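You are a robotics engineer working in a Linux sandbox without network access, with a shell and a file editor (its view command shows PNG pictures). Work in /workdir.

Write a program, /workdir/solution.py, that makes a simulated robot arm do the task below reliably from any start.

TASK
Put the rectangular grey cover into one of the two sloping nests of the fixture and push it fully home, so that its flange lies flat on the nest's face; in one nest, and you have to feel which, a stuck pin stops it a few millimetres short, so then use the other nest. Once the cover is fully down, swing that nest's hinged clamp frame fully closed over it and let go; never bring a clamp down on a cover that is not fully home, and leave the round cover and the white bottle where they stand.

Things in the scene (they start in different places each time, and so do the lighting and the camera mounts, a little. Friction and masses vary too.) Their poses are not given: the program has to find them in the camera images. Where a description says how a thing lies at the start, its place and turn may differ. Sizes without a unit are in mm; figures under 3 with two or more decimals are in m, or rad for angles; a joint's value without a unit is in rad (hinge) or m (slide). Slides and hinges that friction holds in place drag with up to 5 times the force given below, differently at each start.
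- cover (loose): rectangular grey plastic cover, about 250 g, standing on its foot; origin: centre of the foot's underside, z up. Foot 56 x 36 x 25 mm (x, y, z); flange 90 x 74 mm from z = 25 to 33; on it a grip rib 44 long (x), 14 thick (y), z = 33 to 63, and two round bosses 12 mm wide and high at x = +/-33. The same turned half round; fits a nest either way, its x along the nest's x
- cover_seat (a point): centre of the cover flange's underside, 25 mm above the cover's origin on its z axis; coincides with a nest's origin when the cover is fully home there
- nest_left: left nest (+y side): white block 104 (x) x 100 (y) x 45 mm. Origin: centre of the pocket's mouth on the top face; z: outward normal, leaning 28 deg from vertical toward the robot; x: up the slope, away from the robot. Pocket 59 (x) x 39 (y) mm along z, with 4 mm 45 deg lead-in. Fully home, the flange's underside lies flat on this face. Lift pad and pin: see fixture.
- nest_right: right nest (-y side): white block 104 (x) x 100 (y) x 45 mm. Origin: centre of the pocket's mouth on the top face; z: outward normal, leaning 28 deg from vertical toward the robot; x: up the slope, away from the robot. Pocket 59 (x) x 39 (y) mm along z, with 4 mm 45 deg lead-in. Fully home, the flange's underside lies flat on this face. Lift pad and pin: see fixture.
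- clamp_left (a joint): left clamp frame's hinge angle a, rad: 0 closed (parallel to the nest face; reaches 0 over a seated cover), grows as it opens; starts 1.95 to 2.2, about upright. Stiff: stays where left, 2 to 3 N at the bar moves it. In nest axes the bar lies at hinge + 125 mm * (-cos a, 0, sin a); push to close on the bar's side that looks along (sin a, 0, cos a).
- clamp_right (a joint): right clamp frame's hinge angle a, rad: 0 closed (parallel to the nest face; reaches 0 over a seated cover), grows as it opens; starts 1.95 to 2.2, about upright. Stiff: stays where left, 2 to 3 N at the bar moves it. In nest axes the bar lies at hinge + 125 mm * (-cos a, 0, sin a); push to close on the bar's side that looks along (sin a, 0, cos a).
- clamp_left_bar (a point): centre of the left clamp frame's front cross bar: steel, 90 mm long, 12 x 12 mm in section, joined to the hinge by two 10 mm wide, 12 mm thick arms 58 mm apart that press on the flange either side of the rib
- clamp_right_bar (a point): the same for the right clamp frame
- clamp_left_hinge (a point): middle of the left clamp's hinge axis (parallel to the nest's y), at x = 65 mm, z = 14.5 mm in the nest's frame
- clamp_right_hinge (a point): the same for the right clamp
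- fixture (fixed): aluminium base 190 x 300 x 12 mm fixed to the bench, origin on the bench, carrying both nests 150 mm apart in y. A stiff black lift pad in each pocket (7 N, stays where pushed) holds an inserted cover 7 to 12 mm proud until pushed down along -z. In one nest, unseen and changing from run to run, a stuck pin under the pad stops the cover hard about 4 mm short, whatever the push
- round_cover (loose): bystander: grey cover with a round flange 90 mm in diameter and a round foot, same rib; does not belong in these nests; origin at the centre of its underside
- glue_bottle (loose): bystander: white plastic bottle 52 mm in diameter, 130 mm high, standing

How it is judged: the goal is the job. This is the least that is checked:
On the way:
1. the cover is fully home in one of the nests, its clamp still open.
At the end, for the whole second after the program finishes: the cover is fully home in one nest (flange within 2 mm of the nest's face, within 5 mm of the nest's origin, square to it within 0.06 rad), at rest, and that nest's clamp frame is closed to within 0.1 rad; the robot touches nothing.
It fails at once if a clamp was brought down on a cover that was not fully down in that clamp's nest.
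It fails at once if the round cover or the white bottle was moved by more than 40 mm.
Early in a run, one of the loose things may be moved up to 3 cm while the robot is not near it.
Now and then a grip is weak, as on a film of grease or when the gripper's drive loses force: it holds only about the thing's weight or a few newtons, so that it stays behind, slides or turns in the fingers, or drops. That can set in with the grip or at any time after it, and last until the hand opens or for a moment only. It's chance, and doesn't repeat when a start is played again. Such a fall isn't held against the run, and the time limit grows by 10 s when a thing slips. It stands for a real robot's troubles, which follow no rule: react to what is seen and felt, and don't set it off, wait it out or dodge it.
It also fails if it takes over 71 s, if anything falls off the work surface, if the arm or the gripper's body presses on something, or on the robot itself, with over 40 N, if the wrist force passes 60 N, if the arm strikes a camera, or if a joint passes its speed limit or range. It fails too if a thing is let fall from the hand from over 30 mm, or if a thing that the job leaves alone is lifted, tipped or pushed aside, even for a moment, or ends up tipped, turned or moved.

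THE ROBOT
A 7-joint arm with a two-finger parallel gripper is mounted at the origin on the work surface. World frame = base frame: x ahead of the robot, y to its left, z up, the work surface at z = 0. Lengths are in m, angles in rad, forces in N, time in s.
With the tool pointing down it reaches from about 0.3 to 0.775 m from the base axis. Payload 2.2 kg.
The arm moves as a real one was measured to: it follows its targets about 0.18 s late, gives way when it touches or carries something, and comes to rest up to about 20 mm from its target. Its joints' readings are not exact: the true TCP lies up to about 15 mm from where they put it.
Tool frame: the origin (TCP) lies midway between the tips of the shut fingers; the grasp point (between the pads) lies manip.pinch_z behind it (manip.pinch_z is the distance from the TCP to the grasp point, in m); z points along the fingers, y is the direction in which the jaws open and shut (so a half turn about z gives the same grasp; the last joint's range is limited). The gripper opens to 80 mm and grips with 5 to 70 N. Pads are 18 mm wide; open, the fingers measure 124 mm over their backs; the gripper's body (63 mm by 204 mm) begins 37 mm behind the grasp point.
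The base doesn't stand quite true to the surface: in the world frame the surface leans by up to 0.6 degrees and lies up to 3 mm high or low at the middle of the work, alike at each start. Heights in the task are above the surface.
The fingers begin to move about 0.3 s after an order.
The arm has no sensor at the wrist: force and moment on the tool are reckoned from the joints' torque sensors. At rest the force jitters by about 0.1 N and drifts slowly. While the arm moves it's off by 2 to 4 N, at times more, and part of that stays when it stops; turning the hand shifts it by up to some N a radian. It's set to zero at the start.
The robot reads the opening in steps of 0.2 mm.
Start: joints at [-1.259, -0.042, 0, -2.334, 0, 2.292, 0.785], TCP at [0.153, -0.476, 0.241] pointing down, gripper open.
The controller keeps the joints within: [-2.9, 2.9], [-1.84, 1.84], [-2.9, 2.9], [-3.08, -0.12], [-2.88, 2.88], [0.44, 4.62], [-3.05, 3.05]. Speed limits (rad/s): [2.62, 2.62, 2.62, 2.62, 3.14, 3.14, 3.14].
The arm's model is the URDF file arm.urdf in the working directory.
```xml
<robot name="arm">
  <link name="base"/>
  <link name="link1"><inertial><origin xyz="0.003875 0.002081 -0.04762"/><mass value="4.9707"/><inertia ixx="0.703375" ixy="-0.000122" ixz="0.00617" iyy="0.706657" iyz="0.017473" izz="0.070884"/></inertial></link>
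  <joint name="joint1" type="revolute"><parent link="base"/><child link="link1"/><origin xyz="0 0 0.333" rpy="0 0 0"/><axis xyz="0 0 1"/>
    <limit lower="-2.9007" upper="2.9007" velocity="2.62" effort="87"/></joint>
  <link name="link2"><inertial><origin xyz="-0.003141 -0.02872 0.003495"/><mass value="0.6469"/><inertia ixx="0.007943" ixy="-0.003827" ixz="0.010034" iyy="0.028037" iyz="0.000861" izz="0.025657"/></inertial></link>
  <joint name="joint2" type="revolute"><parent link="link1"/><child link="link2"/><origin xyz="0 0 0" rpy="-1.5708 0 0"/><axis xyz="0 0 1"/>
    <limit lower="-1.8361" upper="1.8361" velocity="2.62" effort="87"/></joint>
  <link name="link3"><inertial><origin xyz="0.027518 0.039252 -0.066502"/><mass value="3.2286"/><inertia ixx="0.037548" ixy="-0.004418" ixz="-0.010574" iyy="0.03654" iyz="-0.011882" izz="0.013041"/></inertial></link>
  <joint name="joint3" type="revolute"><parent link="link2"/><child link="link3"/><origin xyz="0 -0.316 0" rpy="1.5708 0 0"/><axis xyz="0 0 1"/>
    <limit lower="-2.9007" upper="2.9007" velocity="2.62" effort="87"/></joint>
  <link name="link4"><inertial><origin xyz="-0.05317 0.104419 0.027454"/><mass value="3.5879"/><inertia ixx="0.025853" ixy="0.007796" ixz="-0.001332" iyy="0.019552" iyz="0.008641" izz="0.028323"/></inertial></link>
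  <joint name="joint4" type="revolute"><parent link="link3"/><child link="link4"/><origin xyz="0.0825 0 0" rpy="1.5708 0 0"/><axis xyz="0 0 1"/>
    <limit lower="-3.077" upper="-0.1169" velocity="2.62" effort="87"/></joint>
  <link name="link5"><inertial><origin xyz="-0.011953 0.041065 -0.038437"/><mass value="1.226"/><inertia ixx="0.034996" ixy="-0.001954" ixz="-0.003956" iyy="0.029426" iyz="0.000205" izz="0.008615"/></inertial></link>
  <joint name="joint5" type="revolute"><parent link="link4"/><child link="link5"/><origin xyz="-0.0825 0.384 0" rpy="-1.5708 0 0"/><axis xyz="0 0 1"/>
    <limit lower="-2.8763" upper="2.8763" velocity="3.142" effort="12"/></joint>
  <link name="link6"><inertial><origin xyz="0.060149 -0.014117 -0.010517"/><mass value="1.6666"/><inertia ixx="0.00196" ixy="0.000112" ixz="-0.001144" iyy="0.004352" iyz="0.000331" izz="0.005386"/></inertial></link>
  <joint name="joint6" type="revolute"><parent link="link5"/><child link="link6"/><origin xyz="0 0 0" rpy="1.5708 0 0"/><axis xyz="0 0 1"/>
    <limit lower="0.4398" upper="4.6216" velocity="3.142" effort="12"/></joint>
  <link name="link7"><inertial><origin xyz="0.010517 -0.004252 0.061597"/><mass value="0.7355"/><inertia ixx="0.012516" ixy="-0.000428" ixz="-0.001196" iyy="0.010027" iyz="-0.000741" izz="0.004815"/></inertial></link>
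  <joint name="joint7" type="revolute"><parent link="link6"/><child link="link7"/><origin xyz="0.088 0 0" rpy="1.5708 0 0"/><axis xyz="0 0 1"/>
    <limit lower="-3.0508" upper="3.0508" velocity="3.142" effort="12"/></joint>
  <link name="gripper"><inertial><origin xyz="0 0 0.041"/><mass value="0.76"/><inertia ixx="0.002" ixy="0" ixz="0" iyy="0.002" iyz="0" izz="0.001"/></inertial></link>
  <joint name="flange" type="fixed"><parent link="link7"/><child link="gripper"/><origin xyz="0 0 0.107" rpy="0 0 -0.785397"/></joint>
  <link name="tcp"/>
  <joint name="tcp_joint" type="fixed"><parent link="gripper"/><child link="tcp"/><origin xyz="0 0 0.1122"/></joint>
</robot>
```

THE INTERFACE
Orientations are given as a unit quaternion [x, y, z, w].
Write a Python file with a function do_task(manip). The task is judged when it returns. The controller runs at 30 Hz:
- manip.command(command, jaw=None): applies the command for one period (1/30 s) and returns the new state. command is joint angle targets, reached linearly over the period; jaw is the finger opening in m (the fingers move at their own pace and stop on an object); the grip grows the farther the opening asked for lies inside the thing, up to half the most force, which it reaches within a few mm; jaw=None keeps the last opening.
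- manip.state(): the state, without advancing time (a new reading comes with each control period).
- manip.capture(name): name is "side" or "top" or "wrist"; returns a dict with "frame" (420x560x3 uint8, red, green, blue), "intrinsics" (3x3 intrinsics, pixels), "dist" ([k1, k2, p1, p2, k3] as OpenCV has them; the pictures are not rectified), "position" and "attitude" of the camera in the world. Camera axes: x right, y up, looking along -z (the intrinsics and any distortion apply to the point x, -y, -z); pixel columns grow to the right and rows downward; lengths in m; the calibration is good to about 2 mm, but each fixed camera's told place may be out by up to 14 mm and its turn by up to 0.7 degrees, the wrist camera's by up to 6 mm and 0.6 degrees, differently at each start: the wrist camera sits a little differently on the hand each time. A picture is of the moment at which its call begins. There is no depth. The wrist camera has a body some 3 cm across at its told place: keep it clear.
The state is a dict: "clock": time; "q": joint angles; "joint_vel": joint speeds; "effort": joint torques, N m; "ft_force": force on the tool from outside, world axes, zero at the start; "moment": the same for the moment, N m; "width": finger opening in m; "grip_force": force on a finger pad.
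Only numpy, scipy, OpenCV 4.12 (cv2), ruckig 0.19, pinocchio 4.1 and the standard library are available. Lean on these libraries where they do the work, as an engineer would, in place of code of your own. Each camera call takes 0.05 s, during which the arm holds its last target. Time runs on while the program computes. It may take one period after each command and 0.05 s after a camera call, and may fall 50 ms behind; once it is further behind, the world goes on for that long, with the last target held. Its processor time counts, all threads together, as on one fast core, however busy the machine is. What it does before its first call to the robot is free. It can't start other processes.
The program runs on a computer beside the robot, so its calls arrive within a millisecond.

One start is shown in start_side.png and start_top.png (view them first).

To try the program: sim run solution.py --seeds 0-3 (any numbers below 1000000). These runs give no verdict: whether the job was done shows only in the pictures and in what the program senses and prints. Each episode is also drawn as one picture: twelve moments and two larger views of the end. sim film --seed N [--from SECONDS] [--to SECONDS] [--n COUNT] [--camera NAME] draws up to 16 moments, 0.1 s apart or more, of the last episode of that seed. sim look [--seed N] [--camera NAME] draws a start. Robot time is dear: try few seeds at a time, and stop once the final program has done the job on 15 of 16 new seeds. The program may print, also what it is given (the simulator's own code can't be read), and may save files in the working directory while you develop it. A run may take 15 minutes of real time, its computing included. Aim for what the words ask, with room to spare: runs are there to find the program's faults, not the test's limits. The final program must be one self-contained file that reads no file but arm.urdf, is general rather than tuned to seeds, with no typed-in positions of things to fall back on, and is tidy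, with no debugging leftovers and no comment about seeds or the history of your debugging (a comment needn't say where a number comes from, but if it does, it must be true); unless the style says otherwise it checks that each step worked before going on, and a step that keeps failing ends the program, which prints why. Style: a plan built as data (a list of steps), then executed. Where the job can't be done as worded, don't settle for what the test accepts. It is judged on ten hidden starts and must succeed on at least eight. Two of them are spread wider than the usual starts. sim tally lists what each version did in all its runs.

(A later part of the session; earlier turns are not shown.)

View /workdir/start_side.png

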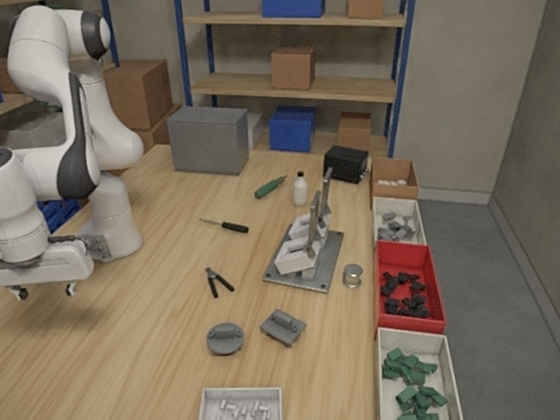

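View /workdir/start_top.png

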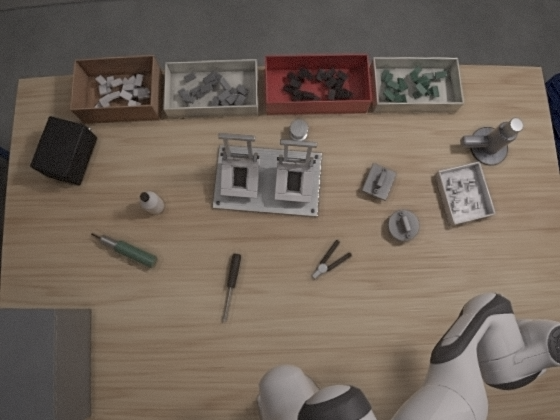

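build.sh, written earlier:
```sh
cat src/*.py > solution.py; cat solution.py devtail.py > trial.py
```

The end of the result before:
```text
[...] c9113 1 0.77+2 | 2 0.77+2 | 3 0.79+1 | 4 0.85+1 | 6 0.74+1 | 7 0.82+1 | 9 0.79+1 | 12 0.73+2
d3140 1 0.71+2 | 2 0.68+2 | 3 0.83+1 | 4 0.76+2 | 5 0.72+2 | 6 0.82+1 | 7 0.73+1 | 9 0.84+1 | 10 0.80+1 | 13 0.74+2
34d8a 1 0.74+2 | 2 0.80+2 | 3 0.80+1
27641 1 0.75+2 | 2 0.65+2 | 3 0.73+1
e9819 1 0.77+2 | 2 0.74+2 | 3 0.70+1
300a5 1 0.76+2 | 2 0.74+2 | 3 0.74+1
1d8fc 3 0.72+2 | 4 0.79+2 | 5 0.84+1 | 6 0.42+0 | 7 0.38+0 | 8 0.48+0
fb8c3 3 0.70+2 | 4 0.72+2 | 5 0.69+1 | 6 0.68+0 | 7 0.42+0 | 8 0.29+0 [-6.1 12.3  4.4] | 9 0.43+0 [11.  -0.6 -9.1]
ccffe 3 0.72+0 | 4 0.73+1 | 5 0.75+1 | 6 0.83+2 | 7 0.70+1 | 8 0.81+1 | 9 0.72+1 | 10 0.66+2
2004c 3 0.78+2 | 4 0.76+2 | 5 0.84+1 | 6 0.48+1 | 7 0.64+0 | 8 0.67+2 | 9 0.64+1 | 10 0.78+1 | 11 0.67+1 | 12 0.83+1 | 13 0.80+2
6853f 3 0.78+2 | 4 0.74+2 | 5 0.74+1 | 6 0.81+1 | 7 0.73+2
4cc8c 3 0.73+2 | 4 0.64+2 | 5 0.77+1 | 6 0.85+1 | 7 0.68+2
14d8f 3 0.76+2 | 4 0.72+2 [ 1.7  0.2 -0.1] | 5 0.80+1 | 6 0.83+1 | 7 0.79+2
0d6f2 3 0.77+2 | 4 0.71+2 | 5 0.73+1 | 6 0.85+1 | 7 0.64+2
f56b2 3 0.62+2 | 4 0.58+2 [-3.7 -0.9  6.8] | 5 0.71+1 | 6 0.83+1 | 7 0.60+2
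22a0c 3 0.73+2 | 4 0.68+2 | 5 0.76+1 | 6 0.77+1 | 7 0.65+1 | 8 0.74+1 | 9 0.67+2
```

```bash
cd /workdir && sh build.sh; wc solution.py; cat solution.py | sed -n 1,420p
```

```bash
cd /workdir && sed -n 421,800p solution.py
```

```bash
cd /workdir && sed -n '801,$p' solution.py; cat devtail.py; sim tally
```

```text
 1409  7808 64530 solution.py
"""Seat the rectangular cover in the nest that lets it go home, then close that nest's clamp.

The top camera finds the fixture and the cover roughly; the wrist camera fits edge models to
them.  The cover is pushed to a hard stop, and the gap left under its flange tells the free nest
from the one with the stuck pin.  The job is the list PLAN at the end of this file.
"""
from collections import deque
from dataclasses import dataclass
from functools import cached_property

import cv2
import numpy as np
import pinocchio as pin
import ruckig
from scipy.interpolate import BSpline, CubicSpline
from scipy.ndimage import maximum_filter1d, uniform_filter1d
from scipy.spatial.transform import Rotation

cv2.setNumThreads(1)

MM = 1e-3
DT = 1 / 30


class StepFailed(Exception):
    """A step did not have the effect it should have had."""


# ---------------------------------------------------------------- poses

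def shift(x=0.0, y=0.0, z=0.0):
    pose = np.eye(4)
    pose[:3, 3] = x, y, z
    return pose


def turn(x=0.0, y=0.0, z=0.0):
    """Pure rotation by the rotation vector (x, y, z)."""
    pose = np.eye(4)
    pose[:3, :3] = pin.exp3(np.array([x, y, z], float))
    return pose


def inv(pose):
    return np.linalg.inv(pose)


def apply(pose, points):
    return np.asarray(points) @ pose[:3, :3].T + pose[:3, 3]


def offset(a, b):
    """Position and rotation vector of pose b in the axes of pose a."""
    rel = inv(a) @ b
    return np.r_[rel[:3, 3], pin.log3(rel[:3, :3])]


def nudge(pose, step):
    """The inverse of offset: the pose that lies at `step` from `pose`."""
    return pose @ shift(*step[:3]) @ turn(*step[3:])


def heading(pose):
    return np.arctan2(-pose[0, 1], pose[1, 1])


# ---------------------------------------------------------------- the things

@dataclass
class Box:
    pose: np.ndarray
    half: np.ndarray

    def moved(self, pose):
        return Box(pose @ self.pose, self.half)

    def hides(self, eye, points):
        """Which of the points lie behind this box when seen from eye."""
        to_box = inv(self.pose)
        start = apply(to_box, eye)
        ray = apply(to_box, points) - start + 1e-12
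        a, b = (-self.half - start) / ray, (self.half - start) / ray
        enter, leave = np.minimum(a, b).max(1), np.maximum(a, b).min(1)
        return (enter < leave) & (enter < 1) & (leave > 0)

    def distance(self, points):
        outside = np.abs(apply(inv(self.pose), points)) - self.half
        return np.linalg.norm(np.maximum(outside, 0), axis=-1) + np.minimum(outside.max(-1), 0)


def box(x, y, z, frame=np.eye(4)):
    """Box spanning the ranges x, y, z (mm) in the given frame."""
    span = np.sort(np.array([x, y, z], float), axis=1) * MM
    return Box(frame @ shift(*span.mean(1)), (span[:, 1] - span[:, 0]) / 2)


class Shape:
    """Points on a thing's edges, with the edges' directions and the two faces that meet there."""

    def __init__(self):
        self.rows = np.zeros((0, 14))
        self.solids = []
        self.holes = []

    def add_line(self, frame, a, b, faces, widths, spacing=4 * MM):
        count = max(2, int(np.linalg.norm(b - a) / spacing))
        along = np.linspace(0, 1, count + 2)[1:-1, None]
        vectors = np.array([(b - a) / np.linalg.norm(b - a), *faces]) @ frame[:3, :3].T
        rest = np.tile(np.r_[vectors.ravel(), widths], (count, 1))
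        self.rows = np.r_[self.rows, np.c_[apply(frame, a + along * (b - a)), rest]]

    def add_box(self, solid, spacing=4 * MM):
        self.solids.append(Box(solid.pose, solid.half - 0.3 * MM))
        axes, half = np.eye(3), solid.half
        for i, j, k in ((0, 1, 2), (1, 2, 0), (2, 0, 1)):
            for u in (axes[j], -axes[j]):
                for v in (axes[k], -axes[k]):
                    mid, reach = (u + v) * half, axes[i] * half
                    self.add_line(solid.pose, mid - reach, mid + reach, (u, v),
                                  2 * half[[k, j]], spacing)

    def add_loop(self, frame, corners, spacing=4 * MM):
        """An outline (corners in mm) that is seen from the frame's +z side."""
        up, corners = np.array([0, 0, 1.0]), np.array(corners) * MM
        for a, b in zip(corners, np.roll(corners, 1, axis=0)):
            self.add_line(frame, a, b, (up, up), (1, 1), spacing)

    def seen_from(self, view, pose, others=()):
        """Points and edge directions, in the thing's frame, that show as distinct edges."""
        eye = apply(inv(pose), view.pose[:3, 3])
        points = self.rows[:, :3]
        sight = eye - points
        depth = np.linalg.norm(sight, axis=1, keepdims=True)
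        facing = np.einsum('nfi,ni->nf', self.rows[:, 6:12].reshape(-1, 2, 3), sight / depth)
        face_pixels = facing * self.rows[:, 12:] * view.focal / depth
        keep = (facing.max(1) > 0) & ((facing.min(1) <= 0) | (face_pixels.min(1) > 6))
        for solid in self.solids + [other.moved(inv(pose)) for other in others]:
            keep &= ~solid.hides(eye, points)
        keep &= view.shows(apply(pose, points))
        return points[keep], self.rows[keep, 3:6]


def rectangle(x, y, z):
    return [(x, y, z), (-x, y, z), (-x, -y, z), (x, -y, z)]


def circle(x, z, radius):
    angles = np.arange(8) * np.pi / 4
    return [(x + radius * np.cos(a), radius * np.sin(a), z) for a in angles]


SLOPE = np.radians(28)
NEST_HEIGHT = 87 * MM       # of the nests' origins above the bench
PLATE = box((-72, 118), (-150, 150), (-87, -75))       # in the fixture's frame
FOOT_HEIGHT = 25 * MM
FLANGE_THICKNESS = 8 * MM
FLANGE_TOP = FOOT_HEIGHT + FLANGE_THICKNESS
RIB_TOP = (0, 0, 63 * MM)
HINGE = shift(65 * MM, 0, 14.5 * MM)
CLAMP_RADIUS = 125 * MM
CLAMP_OPEN = 2.1
BAR_TOP = 20.5 * MM         # over the nest's face, with the clamp closed
BENCH_X, BENCH_Y = (0.22, 0.8), (-0.56, 0.5)        # the part of the bench that is searched
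SIDES = {"left": 1, "right": -1}


def nest_frame(side):
    """A nest in the fixture's frame, which is upright and lies midway between the nests."""
    return shift(0, SIDES[side] * 75 * MM, 0) @ turn(y=-SLOPE)


def clamp_frame(angle):
    """A clamp's bar in its nest's frame: x toward the hinge, z out of the side to push on."""
    return HINGE @ turn(y=angle) @ shift(-CLAMP_RADIUS)


def make_cover():
    shape = Shape()
    shape.add_box(box((-45, 45), (-37, 37), (25, 33)), 2.5 * MM)
    shape.add_box(box((-22, 22), (-7, 7), (33, 63)))
    shape.add_box(box((-28, 28), (-18, 18), (0, 25)))
    for x in (-33, 33):
        shape.add_loop(np.eye(4), circle(x, 45, 2.6))
        shape.holes.append(np.array([x, 0, 45]) * MM)
        shape.solids.append(box((x - 6, x + 6), (-6, 6), (33, 44.5)))
    return shape


def make_fixture():
    shape = Shape()
    for side in SIDES:
        frame = nest_frame(side)
        shape.add_box(box((-52, 52), (-50, 50), (-45, 0), frame))
        shape.solids[-1] = box((-51.7, 51.7), (-49.7, 49.7), (-44.7, -4.5), frame)
        shape.add_loop(frame, rectangle(33.5, 23.5, 0))
        shape.add_loop(frame, rectangle(29.5, 19.5, -4))
    return shape


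def make_clamp():
    shape = Shape()
    shape.add_box(box((-6, 6), (-45, 45), (-6, 6)), 2 * MM)
    for side in SIDES.values():
        shape.add_box(box((6, 115), (24 * side, 34 * side), (-6, 6)))
    return shape


COVER, FIXTURE, CLAMP = make_cover(), make_fixture(), make_clamp()


# ---------------------------------------------------------------- seeing

class View:
    """One picture with its camera model (axes: x right, y down, z forward)."""

    def __init__(self, shot, tool=None, fingers=(), last_row=None):
        self.image = np.asarray(shot["frame"], np.float32)
        matrix = np.asarray(shot["intrinsics"])
        self.focal, self.scale, self.centre = matrix[0, 0], np.diag(matrix)[:2], matrix[:2, 2]
        self.dist = np.asarray(shot["dist"])
        self.pose = shift(*shot["position"])
        self.pose[:3, :3] = Rotation.from_quat(shot["attitude"]).as_matrix() * [1, -1, -1]
        self.tool = tool
        self.occluders = [finger.moved(tool) for finger in fingers]
        self.corner = np.array([self.image.shape[1], last_row or self.image.shape[0]])

    def project(self, points):
        local = (points - self.pose[:3, 3]) @ self.pose[:3, :3]
        depth = np.maximum(local[..., 2], 1e-3)
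        x, y = np.clip(local[..., 0] / depth, -1.3, 1.3), np.clip(local[..., 1] / depth, -1.3, 1.3)
        k1, k2, p1, p2, k3 = self.dist
        r2 = x * x + y * y
        radial = 1 + r2 * (k1 + r2 * (k2 + r2 * k3))
        bent = np.stack([x * radial + 2 * p1 * x * y + p2 * (r2 + 2 * x * x),
                         y * radial + 2 * p2 * x * y + p1 * (r2 + 2 * y * y)], -1)
        return bent * self.scale + self.centre

    def ray(self, pixel):
        matrix = np.r_[np.c_[np.diag(self.scale), self.centre], [[0, 0, 1]]]
        x, y = cv2.undistortPoints(np.array([[pixel]], float), matrix, self.dist).ravel()
        return self.pose[:3, :3] @ (x, y, 1)

    def shows(self, points):
        pixels = self.project(points)
        keep = ((pixels > 5) & (pixels < self.corner - 6)).all(-1)
        for solid in self.occluders:
            keep &= ~solid.hides(self.pose[:3, 3], points)
        return keep

    def sample(self, pixels):
        """Colours at an array of pixel positions."""
        table = pixels.reshape(len(pixels), -1, 2).astype(np.float32)
        colours = cv2.remap(self.image, table, None, cv2.INTER_LINEAR,
                            borderMode=cv2.BORDER_REPLICATE)
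        return colours.reshape(*pixels.shape[:-1], 3)

    def contrast_across(self, points, directions, reach):
        """Pixels, image normals, and the contrast from -reach to +reach along the normals.

        Gradual changes, such as the rims of soft shadows, count for less than sharp ones.
        """
        pixels = self.project(points)
        along = self.project(points + 1e-4 * directions) - pixels
        along /= np.linalg.norm(along, axis=1, keepdims=True) + 1e-12
        normal = along[:, ::-1] * [1, -1]
        across = np.arange(-reach - 3, reach + 4)[None, :, None, None] * normal[:, None, None]
        beside = np.array([-2, -1, 0, 1, 2])[None, None, :, None] * along[:, None, None]
        profile = self.sample(pixels[:, None, None] + across + beside).mean(2)
        near = np.sqrt(((profile[:, 4:-2] - profile[:, 2:-4]) ** 2).mean(2))
        wide = np.sqrt(((profile[:, 6:] - profile[:, :-6]) ** 2).mean(2))
        return pixels, normal, 1.3 * (near - 0.3 * wide)

    @cached_property
    def edge_map(self):
        """Blurred edge directions as (cos, sin) of the doubled angle of the normal."""
        smooth = cv2.GaussianBlur(self.image, (0, 0), 1.0)
        gx = cv2.Sobel(smooth, -1, 1, 0, scale=0.125)
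        gy = cv2.Sobel(smooth, -1, 0, 1, scale=0.125)
        xx, yy, xy = (cv2.transform(p, np.ones((1, 3))) for p in (gx * gx, gy * gy, gx * gy))
        size = xx + yy + 30
        return cv2.GaussianBlur(cv2.merge([(xx - yy) / size, 2 * xy / size]), (0, 0), 2.0)

    @cached_property
    def hole_map(self):
        """How much darker each pixel is than the darkest part of a small ring around it."""
        level = cv2.GaussianBlur(np.log(self.image.mean(2) + 15), (0, 0), 0.9)
        rings = [cv2.circle(np.zeros((21, 21), np.uint8), (10, 10), radius, 1)
                 for radius in (3, 4, 5, 6, 8, 10)]
        return np.max([cv2.erode(level, ring) for ring in rings], 0) - level

    def shows_hole(self, point):
        x, y = np.rint(self.project(point)).astype(int)
        return bool(self.shows(point[None])[0] and self.hole_map[y - 2:y + 3, x - 2:x + 3].max() > 0.05)

    def edge_score(self, points, directions):
        """For each row of edge points, how well the picture's edges run along them."""
        pixels = self.project(points)
        along = self.project(points[:len(directions)] + 1e-4 * directions) - pixels[:len(directions)]
        angle = 2 * np.arctan2(along[..., 1], along[..., 0])
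        edges = cv2.remap(self.edge_map, pixels.astype(np.float32), None, cv2.INTER_LINEAR)
        return -(edges[..., 0] * np.cos(angle) + edges[..., 1] * np.sin(angle)).mean(-1)


@dataclass
class Fit:
    pose: np.ndarray
    support: float          # share of the expected edge points found within a pixel
    holes: int = 0          # how many of the shape's holes show where they should

    @property
    def rating(self):
        return self.support + 0.1 * self.holes


MIN_CONTRAST = 3.0
MIN_POINTS = 100            # a pose that shows fewer edge points than this is not fully trusted


def nearest_edges(contrast, reach, spread):
    """Per row, the sub-pixel place and the weight of the likeliest gradient peak."""
    left, mid, right = contrast[:, :-2], contrast[:, 1:-1], contrast[:, 2:]
    places = np.arange(-reach + 1, reach)
    peaks = (mid >= left) & (mid > right) & (mid > MIN_CONTRAST)
    strength = peaks * mid / (mid + 12)
    best = (strength * np.exp(-0.5 * (places / spread) ** 2)).argmax(1)
    pick = np.arange(len(best)), best
    bend = np.minimum(left[pick] - 2 * mid[pick] + right[pick], -1e-6)
    fraction = np.clip(0.5 * (left[pick] - right[pick]) / bend, -0.5, 0.5)
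    return places[best] + fraction, strength[pick]


def fit_shape(view, shape, prior, sigma, others=(), reaches=(9, 6, 4, 3, 3)):
    """Fit a shape's edges to the picture; sigma is the prior's spread (3 in mm, 3 in rad)."""
    stiffness = 1 / (np.array(sigma) * [MM, MM, MM, 1, 1, 1]) ** 2
    pose = prior
    for reach in reaches:
        points, directions = shape.seen_from(view, pose, others)
        if len(points) < 15:
            return Fit(pose, 0.0)
        world = apply(pose, points)
        pixels, normal, contrast = view.contrast_across(world, directions @ pose[:3, :3].T, reach)
        found, strength = nearest_edges(contrast, reach, 0.7 * reach)
        moved = view.project(world[:, None] + 1e-5 * pose[:3, :3].T) - pixels[:, None]
        by_shift = np.einsum('nki,ni->nk', moved, normal) / 1e-5
        jacobian = np.c_[by_shift, np.cross(points, by_shift)]
        step, away = np.zeros(6), offset(prior, pose)
        for scale in np.array([0.8, 0.4, 0.2, 0.15]) * reach:
            weight = 0.5 * strength / (1 + ((found - jacobian @ step) / scale) ** 2) ** 2
            weighted = jacobian.T * weight
            step = np.linalg.solve(weighted @ jacobian + np.diag(stiffness),
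                                   weighted @ found - stiffness * away)
        pose = nudge(pose, step)
    agrees = (np.abs(found - jacobian @ step) < 1.0) & (strength > 0)
    holes = sum(view.shows_hole(apply(pose, hole)) for hole in shape.holes)
    return Fit(pose, agrees.sum() / max(len(points), MIN_POINTS), holes)


def grid(x_range, y_range, cell):
    return np.meshgrid(np.arange(*x_range, cell), np.arange(*y_range, cell), indexing="ij")


def search_shape(view, shape, guesses, span, sigma, others=(), tries=3):
    """Slide each guessed pose in its xy plane by up to span, then fit from the best places."""
    cell = 3.5 * np.linalg.norm(guesses[0][:3, 3] - view.pose[:3, 3]) / view.focal
    dx, dy = (d.ravel() for d in grid((-span, span + cell), (-span, span + cell), cell))
    slides = np.c_[dx, dy, 0 * dx]
    found = []
    for guess in guesses:
        points, directions = shape.seen_from(view, guess, others)
        if len(points) < MIN_POINTS / 2:
            continue
        skip = max(1, len(points) // 70)
        world, tangent = apply(guess, points[::skip]), directions[::skip] @ guess[:3, :3].T
        score = view.edge_score(world + (slides @ guess[:3, :3].T)[:, None], tangent[None])
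        for _ in range(2):
            best = score.argmax()
            found.append((score[best], guess @ shift(*slides[best])))
            score[np.linalg.norm(slides - slides[best], axis=1) < 2.5 * cell] = -1
    found.sort(key=lambda item: -item[0])
    fits = [fit_shape(view, shape, pose, sigma, others=others) for _, pose in found[:tries]]
    return max(fits, key=lambda fit: fit.rating, default=Fit(guesses[0], 0.0))


def dark_spots(view, count):
    """Pixels of the most distinct small, round, dark spots."""
    score = cv2.GaussianBlur(np.maximum(view.hole_map, 0), (0, 0), 1.0)
    rows, columns = np.nonzero((score > 0.02) & (score == cv2.dilate(score, np.ones((11, 11)))))
    order = np.argsort(-score[rows, columns])[:4 * count]
    return [pixel for pixel in zip(columns[order], rows[order])
            if view.shows(view.pose[:3, 3] + 0.2 * view.ray(pixel)[None])[0]][:count]


def search_fallen_cover(view, bench_height):
    """Find the cover lying rib up at any slant, by hanging poses on the holes in its bosses."""
    outline = Shape()
    outline.add_loop(np.eye(4), rectangle(45, 37, 33), 12 * MM)
    outline.add_loop(np.eye(4), rectangle(22, 7, 63), 12 * MM)
    points, directions = outline.rows[:, :3] - COVER.holes[0], outline.rows[:, 3:6]
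    slants = [(0, 0, 0)] + [(size * np.cos(way), size * np.sin(way), 0)
                            for size in (0.3, 0.55) for way in np.arange(8) * np.pi / 4]
    slants += [(0.93, 0, 0), (-0.93, 0, 0), (0, 0.97, 0), (0, -0.97, 0)]    # on foot and flange
    turns = np.array([(turn(z=yaw) @ turn(*slant))[:3, :3]
                      for slant in slants for yaw in np.radians(np.arange(0, 360, 10))])
    points, directions = (p @ turns.transpose(0, 2, 1) for p in (points, directions))
    found = []
    for pixel in dark_spots(view, 10):
        eye, ray = view.pose[:3, 3], view.ray(pixel)
        for height in bench_height + np.arange(17, 145, 14) * MM:
            hole = eye + ray * (height - eye[2]) / ray[2]
            score = view.edge_score(hole + points, directions)
            for best in np.argsort(-score)[:2]:
                pose = shift(*(hole - turns[best] @ COVER.holes[0]))
                pose[:3, :3] = turns[best]
                found.append((score[best], pose))
    found.sort(key=lambda item: -item[0])
    fits = [fit_shape(view, COVER, pose, (15, 15, 15, 0.2, 0.2, 0.2), reaches=(9, 9, 6, 4, 3, 3))
            for _, pose in found[:20]]
    fits = [fit for fit in fits if view.shows(apply(fit.pose, [RIB_TOP]))[0]]
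    return max(fits, key=lambda fit: fit.rating, default=Fit(np.eye(4), 0.0))
```

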